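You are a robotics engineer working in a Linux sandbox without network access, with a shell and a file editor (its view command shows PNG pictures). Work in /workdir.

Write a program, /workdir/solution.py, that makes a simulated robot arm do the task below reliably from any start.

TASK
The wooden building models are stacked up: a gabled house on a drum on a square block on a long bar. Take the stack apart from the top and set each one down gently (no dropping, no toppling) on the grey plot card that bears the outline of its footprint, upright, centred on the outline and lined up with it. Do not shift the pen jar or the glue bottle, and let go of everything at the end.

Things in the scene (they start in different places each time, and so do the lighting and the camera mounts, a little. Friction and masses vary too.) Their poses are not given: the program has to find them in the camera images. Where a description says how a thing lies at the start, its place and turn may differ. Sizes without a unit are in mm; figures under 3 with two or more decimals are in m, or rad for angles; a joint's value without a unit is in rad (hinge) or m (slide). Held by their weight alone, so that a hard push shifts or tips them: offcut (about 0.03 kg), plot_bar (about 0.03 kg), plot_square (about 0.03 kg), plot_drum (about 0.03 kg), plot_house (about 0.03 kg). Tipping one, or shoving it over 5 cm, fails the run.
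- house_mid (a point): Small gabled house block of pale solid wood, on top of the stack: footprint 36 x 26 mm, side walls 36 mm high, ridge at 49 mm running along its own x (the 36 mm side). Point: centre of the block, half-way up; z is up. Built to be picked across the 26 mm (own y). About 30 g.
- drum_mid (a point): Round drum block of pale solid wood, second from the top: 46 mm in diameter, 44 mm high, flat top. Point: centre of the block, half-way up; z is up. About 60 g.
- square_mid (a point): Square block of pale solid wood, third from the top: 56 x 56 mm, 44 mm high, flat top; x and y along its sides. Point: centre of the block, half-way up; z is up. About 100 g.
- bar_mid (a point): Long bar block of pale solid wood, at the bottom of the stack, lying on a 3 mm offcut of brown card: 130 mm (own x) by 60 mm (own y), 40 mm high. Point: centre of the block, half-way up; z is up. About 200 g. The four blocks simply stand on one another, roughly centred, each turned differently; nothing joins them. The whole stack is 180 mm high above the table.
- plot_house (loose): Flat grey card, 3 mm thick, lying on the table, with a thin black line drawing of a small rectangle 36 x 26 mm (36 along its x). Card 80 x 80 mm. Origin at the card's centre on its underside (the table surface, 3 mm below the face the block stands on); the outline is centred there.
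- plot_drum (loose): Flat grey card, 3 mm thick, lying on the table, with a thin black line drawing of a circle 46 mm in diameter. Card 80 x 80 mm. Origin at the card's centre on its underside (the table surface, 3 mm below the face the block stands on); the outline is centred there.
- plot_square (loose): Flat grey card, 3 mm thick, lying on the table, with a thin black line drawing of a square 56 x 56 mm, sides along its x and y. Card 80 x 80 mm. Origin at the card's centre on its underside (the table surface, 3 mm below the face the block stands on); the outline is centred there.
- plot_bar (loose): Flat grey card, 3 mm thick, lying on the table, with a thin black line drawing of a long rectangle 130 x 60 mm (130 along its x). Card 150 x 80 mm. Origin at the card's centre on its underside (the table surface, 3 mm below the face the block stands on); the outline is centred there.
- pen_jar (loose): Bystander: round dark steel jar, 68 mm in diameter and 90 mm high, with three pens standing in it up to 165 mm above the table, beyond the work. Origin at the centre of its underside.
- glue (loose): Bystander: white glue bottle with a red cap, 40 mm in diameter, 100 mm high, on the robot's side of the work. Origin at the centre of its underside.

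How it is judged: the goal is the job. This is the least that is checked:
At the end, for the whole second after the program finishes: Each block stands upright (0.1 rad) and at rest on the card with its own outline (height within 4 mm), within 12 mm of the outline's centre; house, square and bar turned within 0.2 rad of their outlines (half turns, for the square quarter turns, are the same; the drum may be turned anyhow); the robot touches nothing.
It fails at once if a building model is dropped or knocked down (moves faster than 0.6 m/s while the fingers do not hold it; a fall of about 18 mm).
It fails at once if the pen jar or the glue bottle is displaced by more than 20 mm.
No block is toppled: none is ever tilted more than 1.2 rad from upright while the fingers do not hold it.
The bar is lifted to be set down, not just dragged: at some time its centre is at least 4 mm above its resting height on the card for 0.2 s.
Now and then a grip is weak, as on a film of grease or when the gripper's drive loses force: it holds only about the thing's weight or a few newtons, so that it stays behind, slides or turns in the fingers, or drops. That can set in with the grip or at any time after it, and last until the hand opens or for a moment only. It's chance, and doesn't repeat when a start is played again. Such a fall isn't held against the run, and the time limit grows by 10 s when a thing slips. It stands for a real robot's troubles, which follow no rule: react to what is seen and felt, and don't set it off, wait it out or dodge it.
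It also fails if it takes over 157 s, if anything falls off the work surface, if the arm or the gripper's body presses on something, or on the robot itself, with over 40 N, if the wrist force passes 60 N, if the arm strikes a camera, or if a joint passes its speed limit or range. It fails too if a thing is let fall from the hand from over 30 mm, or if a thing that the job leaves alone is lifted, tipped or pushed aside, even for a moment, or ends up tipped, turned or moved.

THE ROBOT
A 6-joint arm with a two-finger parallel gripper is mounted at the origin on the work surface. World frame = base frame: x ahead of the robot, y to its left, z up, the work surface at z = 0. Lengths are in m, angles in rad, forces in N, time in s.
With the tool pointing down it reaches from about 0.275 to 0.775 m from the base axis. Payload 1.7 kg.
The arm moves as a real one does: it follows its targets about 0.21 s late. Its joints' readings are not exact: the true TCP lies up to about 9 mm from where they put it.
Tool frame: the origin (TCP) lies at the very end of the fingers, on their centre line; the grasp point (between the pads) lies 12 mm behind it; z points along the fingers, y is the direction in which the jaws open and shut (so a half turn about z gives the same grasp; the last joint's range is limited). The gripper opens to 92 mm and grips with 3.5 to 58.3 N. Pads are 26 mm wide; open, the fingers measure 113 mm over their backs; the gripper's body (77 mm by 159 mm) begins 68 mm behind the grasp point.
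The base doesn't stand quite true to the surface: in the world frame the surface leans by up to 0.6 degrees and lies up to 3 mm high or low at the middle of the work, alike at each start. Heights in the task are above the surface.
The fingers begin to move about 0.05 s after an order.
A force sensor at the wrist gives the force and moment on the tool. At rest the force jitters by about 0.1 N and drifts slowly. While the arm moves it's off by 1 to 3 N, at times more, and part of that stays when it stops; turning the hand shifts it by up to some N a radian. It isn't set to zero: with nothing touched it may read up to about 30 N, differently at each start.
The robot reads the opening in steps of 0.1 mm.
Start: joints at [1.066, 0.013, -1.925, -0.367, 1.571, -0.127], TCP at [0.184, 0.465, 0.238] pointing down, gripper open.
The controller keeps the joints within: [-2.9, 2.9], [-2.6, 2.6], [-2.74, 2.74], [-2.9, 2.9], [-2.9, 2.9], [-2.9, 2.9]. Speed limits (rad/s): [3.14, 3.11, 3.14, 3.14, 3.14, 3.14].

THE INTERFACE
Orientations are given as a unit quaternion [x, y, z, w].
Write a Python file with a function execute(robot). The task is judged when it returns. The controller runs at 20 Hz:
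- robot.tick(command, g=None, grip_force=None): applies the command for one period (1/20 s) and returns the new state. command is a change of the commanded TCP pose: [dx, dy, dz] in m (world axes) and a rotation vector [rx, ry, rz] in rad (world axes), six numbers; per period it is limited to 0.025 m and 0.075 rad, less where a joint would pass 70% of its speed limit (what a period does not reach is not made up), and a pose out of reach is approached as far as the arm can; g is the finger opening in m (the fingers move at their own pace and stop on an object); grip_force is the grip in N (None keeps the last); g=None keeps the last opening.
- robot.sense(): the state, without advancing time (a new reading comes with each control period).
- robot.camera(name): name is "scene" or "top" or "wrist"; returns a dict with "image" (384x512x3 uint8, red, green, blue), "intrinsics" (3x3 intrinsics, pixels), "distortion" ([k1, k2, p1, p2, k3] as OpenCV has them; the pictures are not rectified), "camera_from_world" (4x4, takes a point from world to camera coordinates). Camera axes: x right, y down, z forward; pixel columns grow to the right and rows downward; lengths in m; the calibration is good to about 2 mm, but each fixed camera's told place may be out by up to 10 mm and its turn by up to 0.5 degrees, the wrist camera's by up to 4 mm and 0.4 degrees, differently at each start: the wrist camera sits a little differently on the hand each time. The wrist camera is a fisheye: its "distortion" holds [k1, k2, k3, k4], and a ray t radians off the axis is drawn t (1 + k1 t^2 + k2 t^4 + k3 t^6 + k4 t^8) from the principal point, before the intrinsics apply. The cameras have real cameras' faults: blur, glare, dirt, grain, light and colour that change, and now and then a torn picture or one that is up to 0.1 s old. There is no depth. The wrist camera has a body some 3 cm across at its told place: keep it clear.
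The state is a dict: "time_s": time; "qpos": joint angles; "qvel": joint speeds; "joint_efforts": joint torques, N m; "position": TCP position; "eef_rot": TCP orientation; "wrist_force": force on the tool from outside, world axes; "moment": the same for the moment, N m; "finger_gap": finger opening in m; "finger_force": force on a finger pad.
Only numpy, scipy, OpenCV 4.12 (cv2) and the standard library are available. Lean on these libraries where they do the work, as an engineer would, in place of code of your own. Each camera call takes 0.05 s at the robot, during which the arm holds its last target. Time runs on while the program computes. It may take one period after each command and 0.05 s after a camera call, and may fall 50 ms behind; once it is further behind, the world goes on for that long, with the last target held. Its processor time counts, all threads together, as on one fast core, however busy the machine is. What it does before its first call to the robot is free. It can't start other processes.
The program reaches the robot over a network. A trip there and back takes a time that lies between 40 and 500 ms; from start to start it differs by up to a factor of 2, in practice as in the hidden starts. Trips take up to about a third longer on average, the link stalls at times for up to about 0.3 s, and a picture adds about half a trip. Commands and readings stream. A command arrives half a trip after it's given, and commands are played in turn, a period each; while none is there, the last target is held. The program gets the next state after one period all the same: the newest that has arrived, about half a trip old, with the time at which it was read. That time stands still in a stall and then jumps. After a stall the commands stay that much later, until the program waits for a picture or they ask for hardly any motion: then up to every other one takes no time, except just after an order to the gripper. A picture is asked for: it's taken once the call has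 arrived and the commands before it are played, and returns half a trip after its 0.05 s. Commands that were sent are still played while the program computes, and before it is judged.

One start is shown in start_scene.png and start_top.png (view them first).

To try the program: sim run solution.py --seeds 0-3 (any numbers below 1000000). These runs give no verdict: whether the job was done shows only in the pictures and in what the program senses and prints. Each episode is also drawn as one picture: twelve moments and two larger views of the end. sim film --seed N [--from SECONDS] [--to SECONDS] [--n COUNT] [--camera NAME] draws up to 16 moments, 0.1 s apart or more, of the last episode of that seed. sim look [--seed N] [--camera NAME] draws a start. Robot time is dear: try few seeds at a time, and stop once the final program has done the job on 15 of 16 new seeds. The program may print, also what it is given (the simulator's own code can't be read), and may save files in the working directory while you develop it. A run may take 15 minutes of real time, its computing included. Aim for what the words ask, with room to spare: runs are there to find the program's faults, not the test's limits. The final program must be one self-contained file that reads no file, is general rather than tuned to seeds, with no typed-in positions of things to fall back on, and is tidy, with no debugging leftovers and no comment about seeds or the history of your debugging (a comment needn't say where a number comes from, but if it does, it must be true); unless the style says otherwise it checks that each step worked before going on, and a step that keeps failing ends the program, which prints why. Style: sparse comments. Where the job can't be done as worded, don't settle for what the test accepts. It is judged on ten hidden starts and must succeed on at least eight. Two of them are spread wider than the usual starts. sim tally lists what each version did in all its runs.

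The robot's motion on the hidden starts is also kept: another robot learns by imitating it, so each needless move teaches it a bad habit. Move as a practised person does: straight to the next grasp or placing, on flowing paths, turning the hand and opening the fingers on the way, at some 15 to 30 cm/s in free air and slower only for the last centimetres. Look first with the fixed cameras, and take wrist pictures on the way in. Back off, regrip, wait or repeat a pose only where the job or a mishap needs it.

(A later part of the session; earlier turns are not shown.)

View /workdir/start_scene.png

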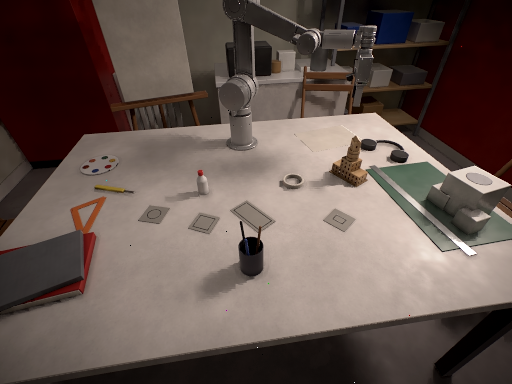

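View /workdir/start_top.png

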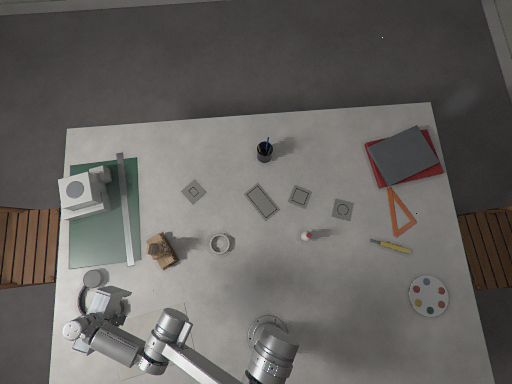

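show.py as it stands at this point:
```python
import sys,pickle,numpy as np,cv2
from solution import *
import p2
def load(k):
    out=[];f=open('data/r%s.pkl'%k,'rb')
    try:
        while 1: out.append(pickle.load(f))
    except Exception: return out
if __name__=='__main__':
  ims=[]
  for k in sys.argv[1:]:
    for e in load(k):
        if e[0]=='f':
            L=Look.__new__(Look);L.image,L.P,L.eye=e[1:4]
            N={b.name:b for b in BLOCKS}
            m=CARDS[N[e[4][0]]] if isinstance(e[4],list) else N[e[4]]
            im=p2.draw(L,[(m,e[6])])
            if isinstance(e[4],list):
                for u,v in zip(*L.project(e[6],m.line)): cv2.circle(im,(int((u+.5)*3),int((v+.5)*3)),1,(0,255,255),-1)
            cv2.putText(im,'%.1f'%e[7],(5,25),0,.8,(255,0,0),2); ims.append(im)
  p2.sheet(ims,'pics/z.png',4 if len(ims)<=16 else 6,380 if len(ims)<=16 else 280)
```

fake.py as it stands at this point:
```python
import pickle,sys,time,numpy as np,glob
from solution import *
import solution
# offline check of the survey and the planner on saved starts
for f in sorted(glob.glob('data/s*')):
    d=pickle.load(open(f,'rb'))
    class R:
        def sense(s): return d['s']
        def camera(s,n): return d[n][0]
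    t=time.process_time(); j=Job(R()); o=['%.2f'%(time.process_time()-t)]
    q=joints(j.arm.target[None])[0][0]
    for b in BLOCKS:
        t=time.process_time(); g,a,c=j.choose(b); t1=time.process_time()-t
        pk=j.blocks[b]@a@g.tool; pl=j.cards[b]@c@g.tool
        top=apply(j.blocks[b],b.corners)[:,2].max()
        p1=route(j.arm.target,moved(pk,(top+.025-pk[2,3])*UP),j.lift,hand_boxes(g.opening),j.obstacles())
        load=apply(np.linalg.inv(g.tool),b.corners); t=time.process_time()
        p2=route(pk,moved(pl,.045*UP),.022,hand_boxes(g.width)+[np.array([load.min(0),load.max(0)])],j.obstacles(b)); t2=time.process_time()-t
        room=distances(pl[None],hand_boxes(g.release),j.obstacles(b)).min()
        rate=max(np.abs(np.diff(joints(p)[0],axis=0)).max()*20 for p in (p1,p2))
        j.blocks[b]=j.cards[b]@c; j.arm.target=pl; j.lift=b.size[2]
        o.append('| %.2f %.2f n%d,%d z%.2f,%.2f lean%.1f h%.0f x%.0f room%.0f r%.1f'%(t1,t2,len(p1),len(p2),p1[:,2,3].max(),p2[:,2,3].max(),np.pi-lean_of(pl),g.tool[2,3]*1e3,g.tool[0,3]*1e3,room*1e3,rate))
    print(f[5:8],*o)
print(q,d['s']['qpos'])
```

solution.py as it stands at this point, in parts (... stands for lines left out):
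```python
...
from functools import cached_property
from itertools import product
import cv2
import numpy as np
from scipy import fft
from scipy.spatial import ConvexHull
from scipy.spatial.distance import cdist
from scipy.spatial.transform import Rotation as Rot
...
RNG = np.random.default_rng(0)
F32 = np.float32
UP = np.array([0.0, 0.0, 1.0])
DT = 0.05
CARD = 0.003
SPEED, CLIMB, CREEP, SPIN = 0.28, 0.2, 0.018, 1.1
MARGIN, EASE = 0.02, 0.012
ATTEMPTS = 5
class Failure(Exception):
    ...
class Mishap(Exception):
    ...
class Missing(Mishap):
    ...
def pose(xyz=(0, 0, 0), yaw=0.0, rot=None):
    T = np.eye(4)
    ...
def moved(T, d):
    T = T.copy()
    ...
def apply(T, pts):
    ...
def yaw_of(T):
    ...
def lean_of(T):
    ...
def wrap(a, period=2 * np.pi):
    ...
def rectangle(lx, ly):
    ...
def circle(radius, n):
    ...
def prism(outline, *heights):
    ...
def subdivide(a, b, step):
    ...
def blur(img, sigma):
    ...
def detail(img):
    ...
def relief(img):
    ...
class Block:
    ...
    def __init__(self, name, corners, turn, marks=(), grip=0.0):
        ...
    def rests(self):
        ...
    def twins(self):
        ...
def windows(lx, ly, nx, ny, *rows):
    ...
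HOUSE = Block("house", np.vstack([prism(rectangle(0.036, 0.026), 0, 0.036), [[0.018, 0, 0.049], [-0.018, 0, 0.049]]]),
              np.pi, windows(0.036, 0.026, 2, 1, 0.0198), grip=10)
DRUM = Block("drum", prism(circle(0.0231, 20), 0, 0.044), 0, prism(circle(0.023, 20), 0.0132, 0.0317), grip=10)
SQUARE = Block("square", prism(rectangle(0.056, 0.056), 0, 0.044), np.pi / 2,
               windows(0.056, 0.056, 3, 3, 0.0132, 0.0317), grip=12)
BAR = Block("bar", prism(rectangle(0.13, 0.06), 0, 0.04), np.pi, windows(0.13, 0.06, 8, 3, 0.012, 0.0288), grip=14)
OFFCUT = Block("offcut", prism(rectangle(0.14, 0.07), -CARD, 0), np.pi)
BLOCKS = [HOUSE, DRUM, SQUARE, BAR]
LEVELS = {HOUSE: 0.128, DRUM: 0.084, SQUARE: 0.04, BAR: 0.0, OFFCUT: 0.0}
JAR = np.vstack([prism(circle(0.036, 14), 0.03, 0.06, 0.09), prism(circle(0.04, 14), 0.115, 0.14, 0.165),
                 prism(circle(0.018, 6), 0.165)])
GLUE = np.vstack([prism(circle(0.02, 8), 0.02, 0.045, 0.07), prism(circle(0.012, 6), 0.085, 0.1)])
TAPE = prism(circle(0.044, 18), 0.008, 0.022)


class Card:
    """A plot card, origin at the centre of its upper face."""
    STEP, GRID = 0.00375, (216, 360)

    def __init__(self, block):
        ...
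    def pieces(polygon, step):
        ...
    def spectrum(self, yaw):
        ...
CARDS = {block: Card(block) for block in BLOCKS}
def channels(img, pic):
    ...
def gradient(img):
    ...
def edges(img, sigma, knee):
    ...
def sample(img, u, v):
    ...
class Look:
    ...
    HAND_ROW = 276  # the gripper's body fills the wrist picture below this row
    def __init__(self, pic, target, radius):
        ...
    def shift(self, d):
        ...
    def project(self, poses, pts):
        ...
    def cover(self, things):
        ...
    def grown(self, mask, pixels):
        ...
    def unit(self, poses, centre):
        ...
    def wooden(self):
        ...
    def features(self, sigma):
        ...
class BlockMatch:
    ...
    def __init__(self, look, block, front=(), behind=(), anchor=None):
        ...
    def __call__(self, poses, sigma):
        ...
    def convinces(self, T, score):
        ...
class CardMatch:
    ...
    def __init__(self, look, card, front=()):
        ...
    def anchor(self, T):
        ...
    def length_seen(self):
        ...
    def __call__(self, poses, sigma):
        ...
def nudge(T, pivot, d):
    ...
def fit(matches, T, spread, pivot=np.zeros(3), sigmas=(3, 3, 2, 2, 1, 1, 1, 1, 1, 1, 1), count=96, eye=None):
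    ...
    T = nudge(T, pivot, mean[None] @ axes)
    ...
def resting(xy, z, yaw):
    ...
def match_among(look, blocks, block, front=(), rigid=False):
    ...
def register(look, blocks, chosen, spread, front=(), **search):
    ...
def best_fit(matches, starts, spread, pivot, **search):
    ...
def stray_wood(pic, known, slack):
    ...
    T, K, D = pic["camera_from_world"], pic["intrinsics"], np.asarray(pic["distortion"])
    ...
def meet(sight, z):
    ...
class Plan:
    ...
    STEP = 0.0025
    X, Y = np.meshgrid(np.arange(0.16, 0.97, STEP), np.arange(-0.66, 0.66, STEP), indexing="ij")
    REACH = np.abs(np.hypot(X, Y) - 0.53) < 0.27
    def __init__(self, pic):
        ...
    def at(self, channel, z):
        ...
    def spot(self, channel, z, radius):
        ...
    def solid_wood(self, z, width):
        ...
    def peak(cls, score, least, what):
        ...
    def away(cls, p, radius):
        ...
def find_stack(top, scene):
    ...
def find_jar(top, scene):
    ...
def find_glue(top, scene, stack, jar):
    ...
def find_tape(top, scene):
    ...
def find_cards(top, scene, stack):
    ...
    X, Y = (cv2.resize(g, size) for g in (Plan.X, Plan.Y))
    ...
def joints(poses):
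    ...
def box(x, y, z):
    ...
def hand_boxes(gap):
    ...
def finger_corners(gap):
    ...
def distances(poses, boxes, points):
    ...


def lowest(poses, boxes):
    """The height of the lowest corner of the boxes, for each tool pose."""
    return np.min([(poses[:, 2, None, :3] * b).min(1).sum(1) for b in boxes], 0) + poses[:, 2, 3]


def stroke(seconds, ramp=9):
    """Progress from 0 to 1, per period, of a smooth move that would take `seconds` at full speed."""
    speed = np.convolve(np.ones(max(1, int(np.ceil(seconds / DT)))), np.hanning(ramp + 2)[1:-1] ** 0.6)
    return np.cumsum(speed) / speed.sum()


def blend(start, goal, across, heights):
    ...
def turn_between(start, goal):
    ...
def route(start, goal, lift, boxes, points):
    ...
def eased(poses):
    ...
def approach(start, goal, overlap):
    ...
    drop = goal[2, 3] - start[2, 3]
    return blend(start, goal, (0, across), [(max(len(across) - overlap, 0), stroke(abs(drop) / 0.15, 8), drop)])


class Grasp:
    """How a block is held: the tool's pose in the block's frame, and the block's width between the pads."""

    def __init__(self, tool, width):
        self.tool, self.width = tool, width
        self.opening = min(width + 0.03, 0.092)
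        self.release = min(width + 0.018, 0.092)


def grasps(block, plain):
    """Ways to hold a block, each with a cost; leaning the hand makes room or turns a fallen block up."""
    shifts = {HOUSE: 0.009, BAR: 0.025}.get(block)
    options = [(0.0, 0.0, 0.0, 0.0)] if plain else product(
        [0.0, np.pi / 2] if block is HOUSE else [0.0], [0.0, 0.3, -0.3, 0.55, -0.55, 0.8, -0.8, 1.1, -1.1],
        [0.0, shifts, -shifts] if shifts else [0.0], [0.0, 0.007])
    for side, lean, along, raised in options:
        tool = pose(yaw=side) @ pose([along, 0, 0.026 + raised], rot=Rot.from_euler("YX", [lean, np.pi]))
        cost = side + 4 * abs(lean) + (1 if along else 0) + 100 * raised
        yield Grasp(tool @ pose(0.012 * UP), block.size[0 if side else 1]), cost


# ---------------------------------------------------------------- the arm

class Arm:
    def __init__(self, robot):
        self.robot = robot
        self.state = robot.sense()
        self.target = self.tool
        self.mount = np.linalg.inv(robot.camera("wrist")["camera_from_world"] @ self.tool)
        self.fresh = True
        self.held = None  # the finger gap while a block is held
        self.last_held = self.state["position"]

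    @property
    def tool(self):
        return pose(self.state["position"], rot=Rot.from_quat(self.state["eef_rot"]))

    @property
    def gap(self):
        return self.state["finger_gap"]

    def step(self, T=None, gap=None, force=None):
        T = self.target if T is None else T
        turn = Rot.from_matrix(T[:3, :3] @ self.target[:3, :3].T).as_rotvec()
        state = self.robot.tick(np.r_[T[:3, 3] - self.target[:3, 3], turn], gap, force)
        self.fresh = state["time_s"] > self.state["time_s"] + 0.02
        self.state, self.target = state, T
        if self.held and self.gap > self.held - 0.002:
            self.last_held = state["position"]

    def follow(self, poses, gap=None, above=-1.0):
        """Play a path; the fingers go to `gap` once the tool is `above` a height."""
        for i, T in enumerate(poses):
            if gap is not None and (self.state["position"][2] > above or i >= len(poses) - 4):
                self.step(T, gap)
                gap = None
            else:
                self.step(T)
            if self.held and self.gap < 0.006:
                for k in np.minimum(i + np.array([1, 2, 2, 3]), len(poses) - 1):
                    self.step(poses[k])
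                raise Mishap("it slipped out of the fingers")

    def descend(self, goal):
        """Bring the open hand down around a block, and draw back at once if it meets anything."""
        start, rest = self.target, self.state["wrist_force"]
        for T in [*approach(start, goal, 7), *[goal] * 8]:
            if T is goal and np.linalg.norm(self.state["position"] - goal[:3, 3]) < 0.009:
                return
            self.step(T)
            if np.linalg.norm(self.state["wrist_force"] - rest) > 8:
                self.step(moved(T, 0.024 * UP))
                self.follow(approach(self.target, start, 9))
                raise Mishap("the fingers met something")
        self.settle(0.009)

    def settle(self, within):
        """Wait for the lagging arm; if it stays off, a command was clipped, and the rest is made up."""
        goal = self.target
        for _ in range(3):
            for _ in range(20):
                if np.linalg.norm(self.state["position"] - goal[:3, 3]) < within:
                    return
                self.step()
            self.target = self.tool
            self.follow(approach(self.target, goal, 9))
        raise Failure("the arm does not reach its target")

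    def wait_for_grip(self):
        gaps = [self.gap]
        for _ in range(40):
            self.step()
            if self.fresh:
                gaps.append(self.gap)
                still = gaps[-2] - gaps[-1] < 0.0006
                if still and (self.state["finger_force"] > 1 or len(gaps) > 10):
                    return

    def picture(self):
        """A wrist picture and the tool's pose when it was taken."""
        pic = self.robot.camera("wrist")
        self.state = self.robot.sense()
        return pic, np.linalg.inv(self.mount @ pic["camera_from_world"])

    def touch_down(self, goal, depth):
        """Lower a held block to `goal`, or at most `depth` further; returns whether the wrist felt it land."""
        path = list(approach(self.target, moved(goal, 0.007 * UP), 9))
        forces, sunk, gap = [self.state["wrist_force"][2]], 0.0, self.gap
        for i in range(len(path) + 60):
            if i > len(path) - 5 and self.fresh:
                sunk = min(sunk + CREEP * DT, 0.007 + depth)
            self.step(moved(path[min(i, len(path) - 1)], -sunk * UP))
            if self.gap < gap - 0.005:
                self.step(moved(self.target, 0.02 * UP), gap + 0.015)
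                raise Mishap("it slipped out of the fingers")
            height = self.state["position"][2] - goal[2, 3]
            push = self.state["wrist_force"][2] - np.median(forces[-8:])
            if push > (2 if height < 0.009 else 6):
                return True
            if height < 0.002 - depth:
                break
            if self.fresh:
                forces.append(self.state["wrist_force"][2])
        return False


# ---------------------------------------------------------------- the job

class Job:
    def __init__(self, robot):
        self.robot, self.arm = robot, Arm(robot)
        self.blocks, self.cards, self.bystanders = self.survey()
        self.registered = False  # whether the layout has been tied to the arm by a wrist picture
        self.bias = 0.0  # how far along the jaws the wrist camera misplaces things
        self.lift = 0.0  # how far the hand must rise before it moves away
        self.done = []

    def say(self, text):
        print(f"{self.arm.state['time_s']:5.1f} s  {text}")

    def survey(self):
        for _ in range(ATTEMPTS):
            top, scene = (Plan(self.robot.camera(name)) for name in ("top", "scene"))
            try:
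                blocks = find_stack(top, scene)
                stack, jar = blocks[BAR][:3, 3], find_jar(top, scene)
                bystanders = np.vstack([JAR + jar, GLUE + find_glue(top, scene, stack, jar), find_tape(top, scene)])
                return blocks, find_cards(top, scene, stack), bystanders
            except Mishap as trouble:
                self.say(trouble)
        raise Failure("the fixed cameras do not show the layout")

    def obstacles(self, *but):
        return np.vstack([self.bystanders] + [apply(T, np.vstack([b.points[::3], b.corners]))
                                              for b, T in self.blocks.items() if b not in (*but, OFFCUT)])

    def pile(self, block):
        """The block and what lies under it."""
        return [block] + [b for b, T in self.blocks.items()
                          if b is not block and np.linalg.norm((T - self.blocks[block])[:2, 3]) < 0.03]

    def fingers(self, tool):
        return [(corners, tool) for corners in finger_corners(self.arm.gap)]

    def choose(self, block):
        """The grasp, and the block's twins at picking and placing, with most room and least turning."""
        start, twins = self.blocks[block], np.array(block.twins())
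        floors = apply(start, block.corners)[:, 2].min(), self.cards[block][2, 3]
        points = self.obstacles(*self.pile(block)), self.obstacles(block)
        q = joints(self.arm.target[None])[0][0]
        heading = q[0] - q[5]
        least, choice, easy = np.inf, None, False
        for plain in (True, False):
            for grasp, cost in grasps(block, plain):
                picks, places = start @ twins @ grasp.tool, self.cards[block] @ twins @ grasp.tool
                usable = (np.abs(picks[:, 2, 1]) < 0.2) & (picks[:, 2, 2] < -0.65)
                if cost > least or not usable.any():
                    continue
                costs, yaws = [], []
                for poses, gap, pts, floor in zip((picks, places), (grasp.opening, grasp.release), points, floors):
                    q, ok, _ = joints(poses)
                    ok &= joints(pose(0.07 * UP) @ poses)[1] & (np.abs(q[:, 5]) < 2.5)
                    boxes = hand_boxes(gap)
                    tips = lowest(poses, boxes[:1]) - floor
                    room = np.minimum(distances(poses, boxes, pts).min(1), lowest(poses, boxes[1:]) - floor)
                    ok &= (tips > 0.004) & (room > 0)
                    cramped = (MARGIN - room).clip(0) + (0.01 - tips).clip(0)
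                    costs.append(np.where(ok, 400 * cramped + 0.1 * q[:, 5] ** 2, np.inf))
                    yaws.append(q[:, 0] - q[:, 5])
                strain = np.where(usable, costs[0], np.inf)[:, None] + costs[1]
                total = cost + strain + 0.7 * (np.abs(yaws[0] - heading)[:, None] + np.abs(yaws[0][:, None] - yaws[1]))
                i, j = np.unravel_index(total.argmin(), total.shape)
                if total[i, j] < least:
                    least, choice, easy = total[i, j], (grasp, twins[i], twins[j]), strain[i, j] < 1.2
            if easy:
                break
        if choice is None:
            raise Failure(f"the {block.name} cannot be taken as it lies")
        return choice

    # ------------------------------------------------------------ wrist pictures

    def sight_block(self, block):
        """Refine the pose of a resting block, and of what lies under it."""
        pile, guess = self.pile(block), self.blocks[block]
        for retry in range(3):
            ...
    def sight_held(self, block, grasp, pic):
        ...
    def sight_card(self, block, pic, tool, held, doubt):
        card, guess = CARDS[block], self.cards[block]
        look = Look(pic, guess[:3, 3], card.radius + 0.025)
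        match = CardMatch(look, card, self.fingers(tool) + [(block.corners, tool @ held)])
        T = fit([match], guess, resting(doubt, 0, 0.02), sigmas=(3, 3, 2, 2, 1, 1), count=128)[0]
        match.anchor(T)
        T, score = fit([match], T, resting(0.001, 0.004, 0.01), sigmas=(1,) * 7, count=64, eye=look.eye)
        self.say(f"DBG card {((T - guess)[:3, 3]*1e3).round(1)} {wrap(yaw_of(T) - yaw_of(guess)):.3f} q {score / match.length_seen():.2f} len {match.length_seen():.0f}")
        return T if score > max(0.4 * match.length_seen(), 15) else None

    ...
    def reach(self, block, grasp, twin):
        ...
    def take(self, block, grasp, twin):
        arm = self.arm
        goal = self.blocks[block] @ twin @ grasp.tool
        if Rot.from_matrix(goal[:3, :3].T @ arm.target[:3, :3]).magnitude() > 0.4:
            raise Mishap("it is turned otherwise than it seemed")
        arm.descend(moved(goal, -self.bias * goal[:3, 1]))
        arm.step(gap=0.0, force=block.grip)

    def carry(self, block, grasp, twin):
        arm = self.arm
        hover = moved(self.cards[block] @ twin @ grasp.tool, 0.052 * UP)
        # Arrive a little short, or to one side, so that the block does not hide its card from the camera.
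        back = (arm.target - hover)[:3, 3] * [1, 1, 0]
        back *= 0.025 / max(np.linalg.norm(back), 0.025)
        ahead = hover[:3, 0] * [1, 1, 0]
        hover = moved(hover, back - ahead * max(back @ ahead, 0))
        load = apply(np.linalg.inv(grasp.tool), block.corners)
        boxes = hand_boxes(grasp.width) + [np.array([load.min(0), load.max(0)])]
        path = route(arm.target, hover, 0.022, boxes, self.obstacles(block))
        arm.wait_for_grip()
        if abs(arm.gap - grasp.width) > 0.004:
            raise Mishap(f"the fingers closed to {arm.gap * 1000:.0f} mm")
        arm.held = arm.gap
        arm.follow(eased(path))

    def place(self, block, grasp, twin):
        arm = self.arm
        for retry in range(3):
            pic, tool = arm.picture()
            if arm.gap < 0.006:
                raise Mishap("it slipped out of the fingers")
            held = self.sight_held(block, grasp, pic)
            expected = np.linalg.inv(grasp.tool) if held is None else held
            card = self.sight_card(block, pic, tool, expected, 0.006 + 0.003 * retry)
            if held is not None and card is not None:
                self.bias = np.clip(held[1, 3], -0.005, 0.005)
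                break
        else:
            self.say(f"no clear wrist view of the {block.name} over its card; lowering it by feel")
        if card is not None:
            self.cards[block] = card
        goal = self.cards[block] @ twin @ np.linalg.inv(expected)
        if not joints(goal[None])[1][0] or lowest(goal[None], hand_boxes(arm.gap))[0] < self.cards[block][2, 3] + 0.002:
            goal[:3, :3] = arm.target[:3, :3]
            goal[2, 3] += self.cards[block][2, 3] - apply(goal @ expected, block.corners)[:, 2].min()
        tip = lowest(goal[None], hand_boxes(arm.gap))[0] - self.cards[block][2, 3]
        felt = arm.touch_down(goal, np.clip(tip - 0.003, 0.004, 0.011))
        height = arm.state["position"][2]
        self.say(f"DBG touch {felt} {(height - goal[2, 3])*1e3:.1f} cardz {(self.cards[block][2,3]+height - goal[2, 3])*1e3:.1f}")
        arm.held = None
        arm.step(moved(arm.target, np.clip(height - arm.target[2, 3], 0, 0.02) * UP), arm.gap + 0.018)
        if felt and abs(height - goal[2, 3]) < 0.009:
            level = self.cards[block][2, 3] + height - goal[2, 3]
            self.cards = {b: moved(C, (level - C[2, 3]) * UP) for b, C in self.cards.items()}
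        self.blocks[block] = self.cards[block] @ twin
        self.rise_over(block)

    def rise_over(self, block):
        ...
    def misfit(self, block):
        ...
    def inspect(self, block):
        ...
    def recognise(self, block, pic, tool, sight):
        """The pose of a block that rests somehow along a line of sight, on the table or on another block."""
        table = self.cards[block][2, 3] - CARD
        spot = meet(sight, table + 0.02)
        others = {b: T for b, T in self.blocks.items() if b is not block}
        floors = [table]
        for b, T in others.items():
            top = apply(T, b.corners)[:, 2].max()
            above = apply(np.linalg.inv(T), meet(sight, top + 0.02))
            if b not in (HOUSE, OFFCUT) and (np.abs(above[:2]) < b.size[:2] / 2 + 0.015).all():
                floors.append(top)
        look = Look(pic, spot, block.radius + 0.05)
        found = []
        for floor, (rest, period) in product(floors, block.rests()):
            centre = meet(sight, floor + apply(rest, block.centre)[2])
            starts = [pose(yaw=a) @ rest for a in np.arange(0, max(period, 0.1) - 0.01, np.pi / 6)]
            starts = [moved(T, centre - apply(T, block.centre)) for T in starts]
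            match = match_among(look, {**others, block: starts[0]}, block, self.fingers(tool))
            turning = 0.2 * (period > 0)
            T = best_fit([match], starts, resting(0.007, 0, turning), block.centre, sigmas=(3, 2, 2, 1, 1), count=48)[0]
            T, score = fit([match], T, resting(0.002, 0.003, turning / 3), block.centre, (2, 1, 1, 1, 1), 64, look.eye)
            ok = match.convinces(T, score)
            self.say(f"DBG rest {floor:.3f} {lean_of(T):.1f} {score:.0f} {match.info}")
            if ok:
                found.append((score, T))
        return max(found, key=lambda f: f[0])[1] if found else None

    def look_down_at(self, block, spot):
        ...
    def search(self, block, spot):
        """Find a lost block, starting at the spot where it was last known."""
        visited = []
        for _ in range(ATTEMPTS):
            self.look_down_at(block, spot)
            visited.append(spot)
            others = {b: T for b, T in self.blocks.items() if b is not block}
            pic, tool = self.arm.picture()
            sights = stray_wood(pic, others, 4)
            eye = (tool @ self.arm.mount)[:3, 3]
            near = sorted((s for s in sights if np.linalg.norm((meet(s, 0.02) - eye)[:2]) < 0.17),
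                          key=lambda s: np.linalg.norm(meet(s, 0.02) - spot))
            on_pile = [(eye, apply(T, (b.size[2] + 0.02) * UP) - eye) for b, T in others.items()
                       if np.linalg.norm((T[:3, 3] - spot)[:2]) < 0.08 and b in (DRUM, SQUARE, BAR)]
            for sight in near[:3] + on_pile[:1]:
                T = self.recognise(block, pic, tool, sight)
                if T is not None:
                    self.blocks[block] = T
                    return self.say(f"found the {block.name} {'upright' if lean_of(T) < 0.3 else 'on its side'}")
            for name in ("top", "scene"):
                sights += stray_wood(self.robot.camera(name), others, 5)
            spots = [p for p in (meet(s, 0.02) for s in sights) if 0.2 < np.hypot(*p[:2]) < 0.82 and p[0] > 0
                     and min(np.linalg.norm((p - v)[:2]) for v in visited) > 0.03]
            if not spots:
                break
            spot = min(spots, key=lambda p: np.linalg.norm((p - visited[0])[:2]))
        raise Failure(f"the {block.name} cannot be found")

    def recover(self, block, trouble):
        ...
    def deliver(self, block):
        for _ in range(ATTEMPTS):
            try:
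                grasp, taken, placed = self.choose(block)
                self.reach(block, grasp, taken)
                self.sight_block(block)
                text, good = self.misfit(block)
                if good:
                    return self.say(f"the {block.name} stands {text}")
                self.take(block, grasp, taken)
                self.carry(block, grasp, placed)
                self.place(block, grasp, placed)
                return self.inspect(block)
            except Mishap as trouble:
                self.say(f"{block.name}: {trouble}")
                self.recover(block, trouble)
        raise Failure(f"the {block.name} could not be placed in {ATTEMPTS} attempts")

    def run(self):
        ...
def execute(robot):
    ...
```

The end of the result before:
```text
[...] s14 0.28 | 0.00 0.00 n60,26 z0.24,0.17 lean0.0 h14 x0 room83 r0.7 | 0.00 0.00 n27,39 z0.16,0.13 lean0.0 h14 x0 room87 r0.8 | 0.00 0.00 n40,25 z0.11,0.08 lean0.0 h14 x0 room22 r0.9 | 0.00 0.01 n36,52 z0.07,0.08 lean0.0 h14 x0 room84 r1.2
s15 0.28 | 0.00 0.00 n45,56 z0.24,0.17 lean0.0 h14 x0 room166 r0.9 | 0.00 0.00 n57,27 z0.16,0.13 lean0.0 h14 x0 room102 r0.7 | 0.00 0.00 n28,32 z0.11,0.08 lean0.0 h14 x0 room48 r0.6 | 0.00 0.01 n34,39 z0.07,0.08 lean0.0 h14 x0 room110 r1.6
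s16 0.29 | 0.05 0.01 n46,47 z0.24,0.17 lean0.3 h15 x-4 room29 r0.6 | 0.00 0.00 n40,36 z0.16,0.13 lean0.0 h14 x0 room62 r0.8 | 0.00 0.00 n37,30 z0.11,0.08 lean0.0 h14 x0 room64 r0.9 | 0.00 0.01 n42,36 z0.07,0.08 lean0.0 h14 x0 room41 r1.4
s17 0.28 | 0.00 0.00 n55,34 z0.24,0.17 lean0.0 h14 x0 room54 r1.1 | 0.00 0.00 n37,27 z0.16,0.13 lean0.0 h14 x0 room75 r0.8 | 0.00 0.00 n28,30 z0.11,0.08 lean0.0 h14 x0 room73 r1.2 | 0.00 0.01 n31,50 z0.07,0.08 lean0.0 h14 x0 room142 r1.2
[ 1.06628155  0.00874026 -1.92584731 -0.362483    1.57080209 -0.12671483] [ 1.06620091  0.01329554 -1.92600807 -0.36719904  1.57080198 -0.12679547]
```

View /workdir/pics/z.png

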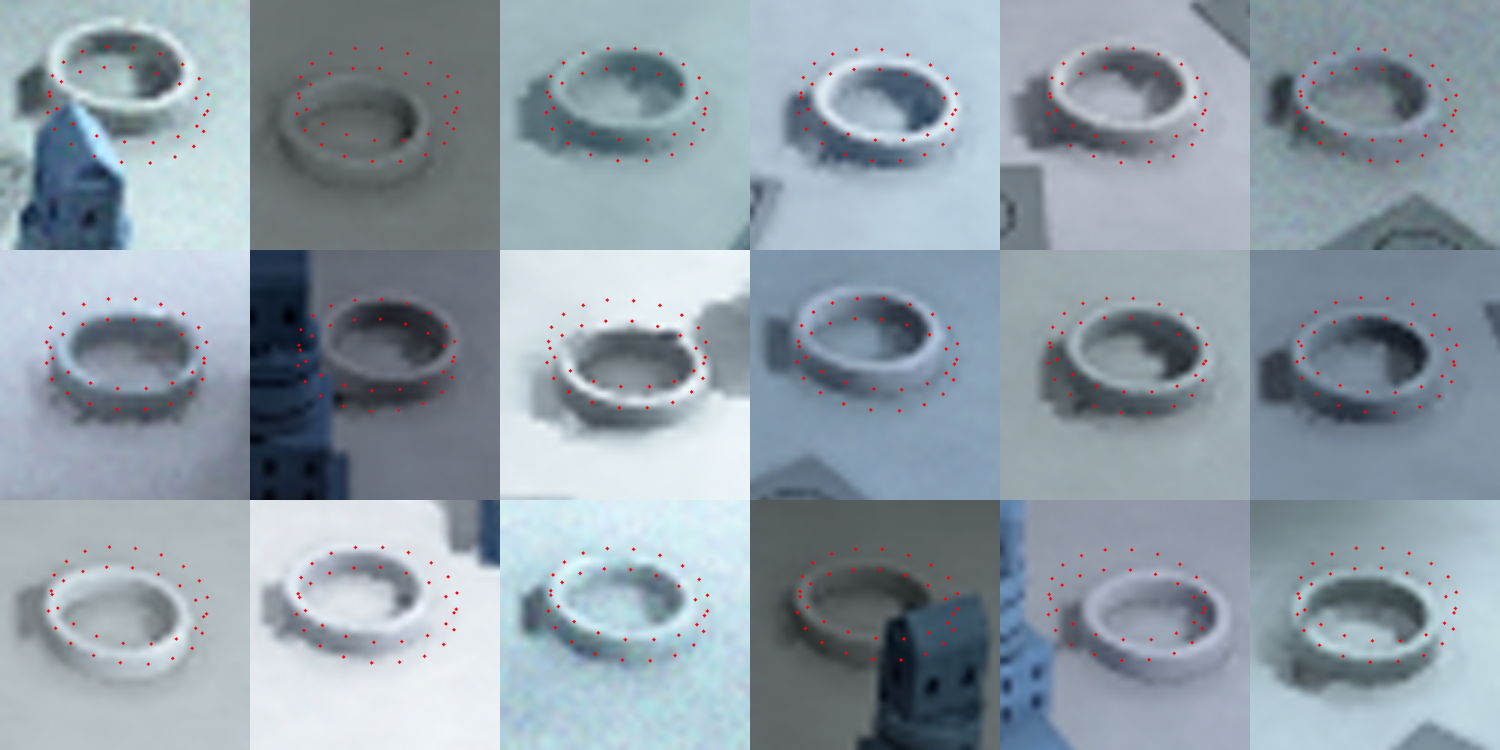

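```bash
cd /workdir; python3 - <<'E'
s=open('solution.py').read()
s=s.replace("prism(circle(0.044, 18), 0.008, 0.022)","prism(circle(0.042, 18), 0.006, 0.018)")
s=s.replace('''    def __init__(self, tool, width):
        self.tool, self.width = tool, width
        self.opening = min(width + 0.03, 0.092)
        self.release = min(width + 0.018, 0.092)
''','''    def __init__(self, tool, width, play):
        self.tool, self.width = tool, width
        self.opening, self.release = width + play, width + min(play, 0.018)
''')
a=s.index('def grasps('); b=s.index('# ---------------------------------------------------------------- the arm')
s=s[:a]+'''def grasps(block, plain):
    """Ways to hold a block, cheapest first; leaning the hand makes room or turns a fallen block up."""
    sides = [0.0, np.pi / 2] if block is HOUSE else [0.0]
    leans = [0.0, 0.3, -0.3, 0.55, -0.55, 0.8, -0.8, 1.1, -1.1]
    shifts = {HOUSE: [0.0, 0.009, -0.009], BAR: [0.0, 0.028, -0.028]}.get(block, [0.0])
    options = sorted((side + 4 * abs(lean) + bool(along) + 100 * raised + 2 * (play < 0.02), side, lean, along, raised, play)
                     for side, lean, along, raised, play in product(sides, leans, shifts, (0.0, 0.007), (0.03, 0.014)))
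    for cost, side, lean, along, raised, play in options[:1] if plain else options:
        tool = pose(yaw=side) @ pose([along, 0, 0.026 + raised], rot=Rot.from_euler("YX", [lean, np.pi]))
        yield Grasp(tool @ pose(0.012 * UP), block.size[0 if side else 1], play), cost


'''+s[b:]
s=s.replace('''                picks, places = start @ twins''','''                if cost > least:
                    break
                picks, places = start @ twins''').replace("if cost > least or not usable.any():","if not usable.any():")
s=s.replace("* UP), arm.gap + 0.018)","* UP), arm.gap + grasp.release - grasp.width)")
open('solution.py','w').write(s)
E
sed -i "s/^FAULTS={/FAULTS={'02205134':{1:('stay',0),3:('stay',0),5:('stay',0),7:('stay',0)},/" inject.txt
cat solution.py wrap.txt inject.txt > dev.py; sim run dev.py --seeds 9-12 | grep -v 'DBG card'
```

```text
seed 9: ran (9.72 s, 0.38 s of it while the program computed)
  peaks (forces smoothed over 0.04 s; joint_speed as a share of its limit): {'wrist_N': 5.96, 'joint_speed': 0.36}
  printed:
    key 02722939
      3.6 s  DBG sight house [ -5.2  -2.8 -10.3] [0.6 0.8 1.9] -0.02 ov 0.99 q 2.91
    inject drop at [0.57639896 0.040416   0.16241832]
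      6.4 s  house: it slipped out of the fingers
      8.2 s  DBG rest -0.006 0.0 92 ov 0.94 q 3.73
      8.2 s  DBG rest -0.006 1.6 0 ov 0.71 q 0.02
      8.2 s  DBG rest -0.006 1.6 119 ov 0.98 q 4.82
      8.2 s  found the house on its side
    stopped: the house cannot be taken as it lies
seed 10: ran (43.62 s, 0.27 s of it while the program computed)
  peaks (forces smoothed over 0.04 s; joint_speed as a share of its limit): {'wrist_N': 15.06, 'joint_speed': 0.65}
  printed:
    /workdir/dev.py:969: RuntimeWarning: invalid value encountered in scalar divide
    key 01786593
      4.3 s  DBG sight house [ 0.2 -2.3 -9.7] [ 1.5  4.3 -0.6] 0.03 ov 0.95 q 2.72
      8.0 s  DBG held [-1.  -2.1  1.9] 0.00 1.01 ov 0.98 q 3.67
      9.3 s  DBG touch True -3.4 cardz -6.1
      9.5 s  DBG sight house [ 2.3 -0.2 -2.1] [-0.5 -0.2  0.6] -0.07 ov 0.98 q 3.45
      9.5 s  the house stands 1.8 mm and 0.07 rad off its outline
     11.8 s  DBG sight drum [ 4.8  5.7 -2.5] [ 0.2 -0.8  1.5] 0.00 ov 0.99 q 2.59
    inject drop at [ 0.57428178 -0.13358565  0.11404334]
     14.9 s  drum: it slipped out of the fingers
     17.3 s  DBG rest -0.009 0.0 58 ov 0.90 q 1.93
     17.3 s  DBG rest -0.009 1.6 164 ov 0.99 q 5.44
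     17.3 s  found the drum on its side
     20.7 s  DBG sight drum [9.9 0.1 3.2] [-0.1  0.   0.1] 0.01 ov 0.98 q 5.32
     25.2 s  DBG held [ 2.7 -1.5 -2.2] 0.04 1.00 ov 0.96 q 4.26
     25.3 s  DBG held [ 1.9 -1.4 -2.3] 0.00 1.12 ov 0.96 q 3.72
     25.4 s  DBG held [ 1.9 -1.4 -2.2] 0.00 1.12 ov 0.96 q 3.77
     25.4 s  no clear wrist view of the drum over its card; lowering it by feel
     26.4 s  DBG touch True 3.8 cardz -2.3
     26.7 s  DBG sight drum [ 2.   2.4 -0.1] [ 0.4 -0.4 -0.4] 0.00 ov 0.98 q 3.52
     26.7 s  the drum stands 3.1 mm and 0.00 rad off its outline
     30.3 s  DBG sight square [-5.8 -1.8  0.2] [ 0.9 -0.6 -0.1] 0.00 ov 0.98 q 3.44
     33.1 s  DBG held [-1.4 -2.2  0.8] 0.00 1.00 ov 0.98 q 3.95
     34.6 s  DBG touch True -7.6 cardz -6.1
     34.8 s  DBG sight square [ 2.1 -0.3  0.3] [-0.1  0.  -0.6] -0.00 ov 0.99 q 4.08
     34.8 s  the square stands 2.1 mm and 0.00 rad off its outline
     36.5 s  DBG sight bar [ 1.2 -0.1  1.8] [-1.   0.6 -0.6] -0.00 ov 0.95 q 3.83
     40.1 s  DBG held [ 0.5 -2.2  4.9] 0.00 1.05 ov 0.98 q 2.73
     41.2 s  DBG touch True -1.2 cardz -4.8
     41.4 s  DBG sight bar [1.7 0.7 0.8] [-0.1  0.1 -0.2] -0.00 ov 0.99 q 3.47
     41.4 s  the bar stands 1.8 mm and 0.00 rad off its outline
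seed 11: ran (27.65 s, 0.28 s of it while the program computed)
  peaks (forces smoothed over 0.04 s; joint_speed as a share of its limit): {'wrist_N': 10.48, 'joint_speed': 0.3}
  printed:
    key 04105340
      4.7 s  DBG sight house [  2.5   3.5 -11.6] [-1.1 -2.  -0.4] 0.01 ov 0.98 q 2.78
      8.2 s  DBG held [1.1 1.7 1.4] 0.00 1.00 ov 0.96 q 3.43
      9.5 s  DBG touch True -5.7 cardz -6.4
      9.7 s  DBG sight house [ 1.8 -0.1 -0.1] [-1.1  0.5 -2.2] -0.05 ov 0.98 q 3.67
      9.7 s  the house stands 0.8 mm and 0.05 rad off its outline
     12.0 s  DBG sight drum [-0.1 -1.9  3.2] [-1.3 -1.6 -1.3] 0.00 ov 0.99 q 2.22
     16.5 s  DBG held [-0.4  1.6  2.4] 0.00 1.03 ov 0.97 q 3.87
     17.7 s  DBG touch True -1.3 cardz -3.6
     17.9 s  DBG sight drum [ 2.   0.5 -0.1] [-0.4  0.1 -0.6] 0.00 ov 0.99 q 3.93
     17.9 s  the drum stands 1.7 mm and 0.00 rad off its outline
     21.4 s  DBG sight square [ 1.8 -2.  -3.7] [0.7 0.4 1. ] -0.01 ov 1.00 q 3.79
    inject drop at [ 0.40580937 -0.36204624  0.12461585]
     24.3 s  square: it slipped out of the fingers
     26.3 s  DBG rest -0.007 0.0 114 ov 0.94 q 3.62
     26.3 s  DBG rest -0.007 1.6 209 ov 0.99 q 6.66
     26.3 s  found the square on its side
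    stopped: the square cannot be taken as it lies
seed 12: ran (9.07 s, 0.37 s of it while the program computed)
  peaks (forces smoothed over 0.04 s; joint_speed as a share of its limit): {'wrist_N': 3.15, 'joint_speed': 0.37}
  printed:
    key 02205134
      3.5 s  DBG sight house [-0.6 -0.5 -1.4] [-1.4 -0.2 -2.8] 0.04 ov 0.98 q 2.86
    inject stay
      5.9 s  house: it slipped out of the fingers
      7.6 s  DBG rest -0.001 0.0 49 ov 0.78 q 2.37
      7.6 s  DBG rest -0.001 1.6 129 ov 0.98 q 6.26
      7.6 s  DBG rest -0.001 1.6 57 ov 0.82 q 2.75
      7.6 s  found the house on its side
    stopped: the house cannot be taken as it lies
seed 9 drawn, picture: /workdir/pics/film_38_9.png
seed 10 drawn, picture: /workdir/pics/film_38_10.png
seed 11 drawn, picture: /workdir/pics/film_38_11.png
seed 12 drawn, picture: /workdir/pics/film_38_12.png
4 run
```

```bash
cd /workdir; cat > t14.py <<'E'
from show import *
import glob,time,collections
np.set_printoptions(precision=3,suppress=True,linewidth=200)
N={b.name:b for b in BLOCKS}
for k in sys.argv[1:]:
    L=load(k);P=[e for e in L if e[0]=='p']
    class R:
        s=P[0][3]
        def sense(s): return s.s
        def camera(s,n): return P.pop(0)[2]
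    j=Job(R()); F=[e for e in L if e[0]=='f'][-3:]; b=N[F[-1][4]]
    T={'02722939':F[2],'04105340':F[2],'02205134':F[1]}[k][6]
    for x in BLOCKS[:BLOCKS.index(b)]: j.blocks[x]=j.cards[x]
    j.blocks[b]=T; print(k,b.name,T[:3].ravel(),'stack',j.blocks[BAR][:2,3],'card',j.cards[b][:3,3])
    tw=np.array(b.twins())
    for g,c in grasps(b,False):
        if g.opening-g.width>.02: continue
        pk=T@tw@g.tool; pl=j.cards[b]@tw@g.tool
        for i in np.where((np.abs(pk[:,2,1])<.2)&(pk[:,2,2]<-.65))[0]:
            bx=hand_boxes(g.opening); fl=apply(T,b.corners)[:,2].min()
            print(round(c,1),joints(pk)[1][i],joints(pk)[0][i],'tip',(lowest(pk,bx[:1])-fl)[i].round(3),'room',distances(pk,bx,j.obstacles(*j.pile(b))).min(1)[i].round(3),'|',joints(pl)[1],joints(pl)[0][:,5],distances(pl,bx,j.obstacles(b)).min(1),(lowest(pl,bx[1:])))
E
python3 t14.py 02722939 04105340 02205134 | awk 'NR%2==1 || /card/'
```

```text
02722939 house [-0.     0.942 -0.334  0.554 -0.    -0.334 -0.942  0.086 -1.     0.     0.     0.009] stack [0.589 0.007] card [0.461 0.446 0.003]
5.2 True [-0.282  0.884 -2.079 -1.449  2.34  -1.489] tip 0.0 room -0.026 | [False False] [-0.001  3.141] [0.19  0.031] [0.046 0.046]
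5.9 True [-0.296  0.873 -2.087 -1.433  2.341 -1.508] tip 0.0 room -0.024 | [False False] [-0.001  3.141] [0.191 0.033] [0.053 0.053]
6.2 True [-0.282  0.916 -2.067 -1.469  2.34   1.653] tip -0.009 room -0.024 | [False False] [-0.001  3.141] [0.028 0.182] [0.049 0.049]
6.2 True [-0.282  0.851 -2.09  -1.428  2.34  -1.489] tip 0.009 room -0.024 | [False False] [-0.001  3.141] [0.198 0.034] [0.046 0.046]
6.4 True [-0.18   0.781 -2.07  -1.361  2.035 -1.391] tip 0.001 room -0.038 | [False False] [-0.     3.141] [0.192 0.028] [-0.002 -0.002]
6.9 True [-0.296  0.905 -2.075 -1.454  2.341  1.633] tip -0.009 room -0.024 | [False False] [-0.001  3.141] [0.031 0.183] [0.056 0.056]
6.9 True [-0.296  0.841 -2.098 -1.411  2.341 -1.508] tip 0.009 room -0.024 | [False False] [-0.001  3.141] [0.199 0.037] [0.053 0.053]
7.1 True [-0.194  0.774 -2.078 -1.356  2.036 -1.406] tip 0.001 room -0.034 | [False False] [-0.     3.141] [0.192 0.025] [0.005 0.005]
7.4 True [-0.18   0.812 -2.061 -1.384  2.035  1.751] tip -0.008 room -0.035 | [False False] [-0.001  3.141] [0.025 0.183] [0.026 0.026]
7.4 True [-0.18   0.75  -2.078 -1.338  2.035 -1.391] tip 0.01 room -0.036 | [False False] [-0.     3.141] [0.2   0.028] [-0.002 -0.002]
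8.1 True [-0.194  0.805 -2.07  -1.379  2.036  1.735] tip -0.008 room -0.035 | [False False] [-0.001  3.141] [0.023 0.184] [0.033 0.033]
8.1 True [-0.194  0.743 -2.086 -1.332  2.036 -1.406] tip 0.01 room -0.035 | [False False] [-0.     3.141] [0.2   0.029] [0.005 0.005]
04105340 square [-0.715  0.    -0.699  0.339 -0.699 -0.     0.715 -0.224  0.     1.     0.     0.021] stack [ 0.406 -0.429] card [0.364 0.255 0.003]
5.2 False [-0.696  1.596 -2.353 -3.146  1.501 -3.07 ] tip 0.01 room -0.002 | [False  True False  True] [ 0.496 -1.444 -2.903  2.461] [0.038 0.032 0.038 0.067] [0.049 0.049 0.049 0.049]
5.9 False [-0.693  1.618 -2.361 -3.176  1.499 -3.067] tip 0.01 room -0.001 | [False  True False  True] [ 0.496 -1.444 -2.903  2.461] [0.039 0.039 0.039 0.069] [0.056 0.056 0.056 0.056]
6.4 False [-0.714  1.218 -2.581 -2.697  1.534 -3.069] tip 0.011 room -0.002 | [False  True False  True] [ 0.391 -1.593 -2.995  2.696] [0.038 0.009 0.02  0.069] [0.026 0.026 0.026 0.026]
7.1 False [-0.712  1.243 -2.594 -2.736  1.533 -3.067] tip 0.011 room -0.002 | [False  True False  True] [ 0.391 -1.593 -2.995  2.696] [0.038 0.016 0.027 0.071] [0.033 0.033 0.033 0.033]
02205134 house [ 0.899  0.    -0.437  0.566 -0.437  0.    -0.899  0.162  0.     1.     0.     0.011] stack [0.579 0.027] card [0.487 0.416 0.003]
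6.8 True [-0.117  1.05  -2.016 -1.805  2.289 -1.118] tip -0.005 room -0.034 | [False False] [ 3.071 -0.043] [0.054 0.155] [0.046 0.046]
7.5 True [-0.131  1.041 -2.033 -1.801  2.293 -1.135] tip -0.005 room -0.037 | [False False] [ 3.071 -0.043] [0.056 0.156] [0.053 0.053]
7.8 False [-0.117  1.081 -2.    -1.82   2.289  2.024] tip -0.014 room -0.032 | [False False] [ 3.098 -0.069] [0.147 0.05 ] [0.049 0.049]
7.8 True [-0.117  1.018 -2.032 -1.789  2.289 -1.118] tip 0.004 room -0.03 | [False False] [ 3.07  -0.043] [0.059 0.163] [0.046 0.046]
8.0 True [-0.021  0.866 -2.028 -1.532  1.995 -1.094] tip -0.004 room -0.02 | [False False] [ 3.092 -0.027] [0.033 0.156] [-0.002 -0.002]
8.5 False [-0.131  1.073 -2.016 -1.817  2.293  2.006] tip -0.014 room -0.032 | [False False] [ 3.098 -0.069] [0.148 0.052] [0.056 0.056]
8.5 True [-0.131  1.009 -2.048 -1.785  2.293 -1.135] tip 0.004 room -0.032 | [False False] [ 3.07  -0.043] [0.061 0.163] [0.053 0.053]
8.7 True [-0.034  0.858 -2.043 -1.535  1.998 -1.107] tip -0.004 room -0.022 | [False False] [ 3.092 -0.027] [0.036 0.157] [0.005 0.005]
9.0 True [-0.021  0.896 -2.017 -1.552  1.995  2.048] tip -0.013 room -0.02 | [False False] [ 3.114 -0.049] [0.149 0.031] [0.026 0.026]
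9.0 True [-0.021  0.835 -2.037 -1.511  1.995 -1.094] tip 0.005 room -0.019 | [False False] [ 3.091 -0.027] [0.035 0.164] [-0.002 -0.002]
9.7 True [-0.034  0.89  -2.032 -1.555  1.998  2.034] tip -0.013 room -0.026 | [False False] [ 3.114 -0.049] [0.15  0.035] [0.033 0.033]
9.7 True [-0.034  0.827 -2.053 -1.513  1.998 -1.107] tip 0.005 room -0.025 | [False False] [ 3.091 -0.027] [0.038 0.165] [0.005 0.005]
```

```bash
cd /workdir; python3 - <<'E'
s=open('solution.py').read()
s=s.replace("0.8, -0.8, 1.1, -1.1]","0.8, -0.8, 1.1, -1.1, np.pi / 2, -np.pi / 2]")
a=s.index('    def choose(self'); b=s.index('    # ------------------------------------------------------------ wrist pictures')
s=s[:a]+'''    def best_move(self, block, start, twins, placings, points):
        """The (grasp, twin, placing) with most room and least turning, or None; placings are on the card."""
        floors = apply(start, block.corners)[:, 2].min(), self.cards[block][2, 3]
        q = joints(self.arm.target[None])[0][0]
        heading = q[0] - q[5]
        least, choice, easy = np.inf, None, False
        for plain in (True, False):
            for grasp, cost in grasps(block, plain):
                if cost > least:
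                    break
                picks, places = start @ twins @ grasp.tool, self.cards[block] @ placings @ grasp.tool
                usable = (np.abs(picks[:, 2, 1]) < 0.2) & (picks[:, 2, 2] < -0.65)
                if not usable.any():
                    continue
                (first, pick_yaws), (second, place_yaws) = map(
                    strain, (picks, places), (grasp.opening, grasp.release), points, floors)
                both = np.where(usable, first, np.inf)[:, None] + second
                turning = np.abs(pick_yaws - heading)[:, None] + np.abs(pick_yaws[:, None] - place_yaws)
                total = cost + both + 0.7 * turning
                i, j = np.unravel_index(total.argmin(), total.shape)
                if total[i, j] < least:
                    least, choice, easy = total[i, j], (grasp, twins[i], placings[j]), both[i, j] < 1.2
            if easy:
                break
        return choice

    def choose(self, block):
        """The next move of a block, and whether it ends on the outline.

        A fallen block may first have to be stood up at any turn, or even laid down the other way round.
        """
        start, twins = self.blocks[block], np.array(block.twins())
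        around = self.obstacles(block)
        points = self.obstacles(*self.pile(block)), around
        move = self.best_move(block, start, twins, twins, points)
        if move:
            return *move, True
        turns = np.array(DRUM.twins())
        if lean_of(start) > 0.3:
            if move := self.best_move(block, start, twins, turns, points):
                return *move, False
            lying = moved(start, -apply(start, block.centre))
            lying[2, 3] -= apply(lying, block.corners)[:, 2].min()
            outward = self.cards[block][:3, 3] / np.linalg.norm(self.cards[block][:3, 3])
            for placing in sorted(turns @ lying, key=lambda T: abs((self.cards[block] @ T)[:3, 2] @ outward))[:8]:
                if self.best_move(block, self.cards[block] @ placing, twins, turns, (around, around)):
                    for twin in twins:
                        if move := self.best_move(block, start, twin[None], (placing @ twin)[None], points):
                            return *move, False
        raise Failure(f"the {block.name} cannot be taken as it lies")

'''+s[b:]
s=s.replace('''def stroke(''','''def strain(poses, gap, points, floor):
    """How cramped or twisted the hand is at each pose (infinite where it cannot be), and its heading."""
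    q, ok, _ = joints(poses)
    boxes = hand_boxes(gap)
    tips = lowest(poses, boxes[:1]) - floor
    room = np.minimum(distances(poses, boxes, points).min(1), lowest(poses, boxes[1:]) - floor)
    ok &= joints(pose(0.07 * UP) @ poses)[1] & (np.abs(q[:, 5]) < 2.5) & (tips > 0.004) & (room > 0.002)
    cramped = (MARGIN - room).clip(0) + (0.01 - tips).clip(0)
    return np.where(ok, 400 * cramped + 0.1 * q[:, 5] ** 2, np.inf), q[:, 0] - q[:, 5]


def stroke(''')
s=s.replace("def carry(self, block, grasp, twin)","def carry(self, block, grasp, placing)").replace("def place(self, block, grasp, twin)","def place(self, block, grasp, placing)").replace("self.cards[block] @ twin @","self.cards[block] @ placing @").replace("self.cards[block] @ twin\n","self.cards[block] @ placing\n")
s=s.replace("route(arm.target, hover, 0.022,","route(arm.target, hover, 0.03,")
s=s.replace('''        for _ in range(ATTEMPTS):
            try:
                grasp, taken, placed = self.choose(block)
                self.reach(block, grasp, taken)''','''        for _ in range(ATTEMPTS + 2):
            try:
                grasp, twin, placing, final = self.choose(block)
                self.reach(block, grasp, twin)''').replace('''                self.take(block, grasp, taken)
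                self.carry(block, grasp, placed)
                self.place(block, grasp, placed)
                return self.inspect(block)
''','''                self.take(block, grasp, twin)
                self.carry(block, grasp, placing)
                self.place(block, grasp, placing)
                if final:
                    return self.inspect(block)
''').replace('could not be placed in {ATTEMPTS} attempts','keeps going wrong')
s=s.replace("score / match.length_seen():.2f","score / (1+match.length_seen()):.2f")
s=s.replace('''            T, score = fit([match], T, resting(0.002, 0.003, turning / 3), block.centre, (2, 1, 1, 1, 1), 64, look.eye)
''','''            # Only the height of its marks tells the top of a fallen drum or square from its underside.
            ends = nudge(T, block.centre, np.outer([0, lean_of(T) > 0.3], [0, 0, 0, 0, 0, np.pi]))
            T, score = best_fit([match], ends, resting(0.002, 0.003, turning / 3), block.centre,
                                sigmas=(2, 1, 1, 1, 1, 1, 1, 1), count=64, eye=look.eye)
''')
open('solution.py','w').write(s)
s=open('fake.py').read().replace("g,a,c=j.choose","g,a,c,_=j.choose").replace(",.022,",",.03,"); open('fake.py','w').write(s)
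E
cat > t15.py <<'E'
from solution import *
import pickle,glob,time,collections
rng=np.random.default_rng(1); C=collections.Counter(); tm=0
for f in sorted(glob.glob('data/s*')):
    d=pickle.load(open(f,'rb'))
    class R:
        def sense(s): return d['s']
        def camera(s,n): return d[n][0]
    j=Job(R()); B=dict(j.blocks)
    for n,b in enumerate(BLOCKS[:3]):
      for _ in range(3):
        j.blocks=dict(B)
        for x in BLOCKS[:n]: j.blocks[x]=j.cards[x]
        rests=list(b.rests())[1:]
        p=B[BAR][:3,3]+(j.cards[b]-B[BAR])[:3,3]*rng.uniform(.1,1.1)+rng.normal(0,.02,3); p[2]=0
        T=pose(p,rng.uniform(0,6.3))@rests[rng.integers(len(rests))][0]
        if cdist(apply(T,b.centre)[None,:2],j.obstacles(b)[:,:2]).min()<b.radius: continue
        j.blocks[b]=T; j.arm.target=pose([*p[:2],.2],rot=Rot.from_euler('ZX',[np.arctan2(p[1],p[0]),np.pi])); j.lift=0; k=0
        try:
            while 1:
                t=time.process_time(); g,a,c,fin=j.choose(b); tm=max(tm,time.process_time()-t); k+=1
                pk=j.blocks[b]@a@g.tool; pl=j.cards[b]@c@g.tool
                top=apply(j.blocks[b],b.corners)[:,2].max()
                p1=route(j.arm.target,moved(pk,(top+.034-pk[2,3])*UP),j.lift,hand_boxes(g.opening),j.obstacles())
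                load=apply(np.linalg.inv(g.tool),b.corners)
                p2=route(pk,moved(pl,.052*UP),.03,hand_boxes(g.width)+[np.array([load.min(0),load.max(0)])],j.obstacles(b))
                rate=max(np.abs(np.diff(joints(p)[0],axis=0)).max()*20 for p in (p1,p2)); C['fast']+=rate>2.1
                j.blocks[b]=j.cards[b]@c; j.arm.target=pl; j.rise_over(b)
                if fin or k>4: break
            C[b.name,k]+=1
        except Failure as e: C[str(e),k]+=1
print(C,tm)
E
python3 t15.py
```

```text
Counter({('drum', 1): 34, ('square', 1): 22, ('house', 1): 21, ('house', 2): 19, ('drum', 2): 12, ('square', 2): 10, 'fast': np.int64(8), ('square', 3): 3, ('house', 3): 2, ('the house cannot be taken as it lies', 0): 2, ('the drum cannot be taken as it lies', 0): 1, ('the square cannot be taken as it lies', 0): 1, ('no free path', 1): 1}) 1.348167967000002
```

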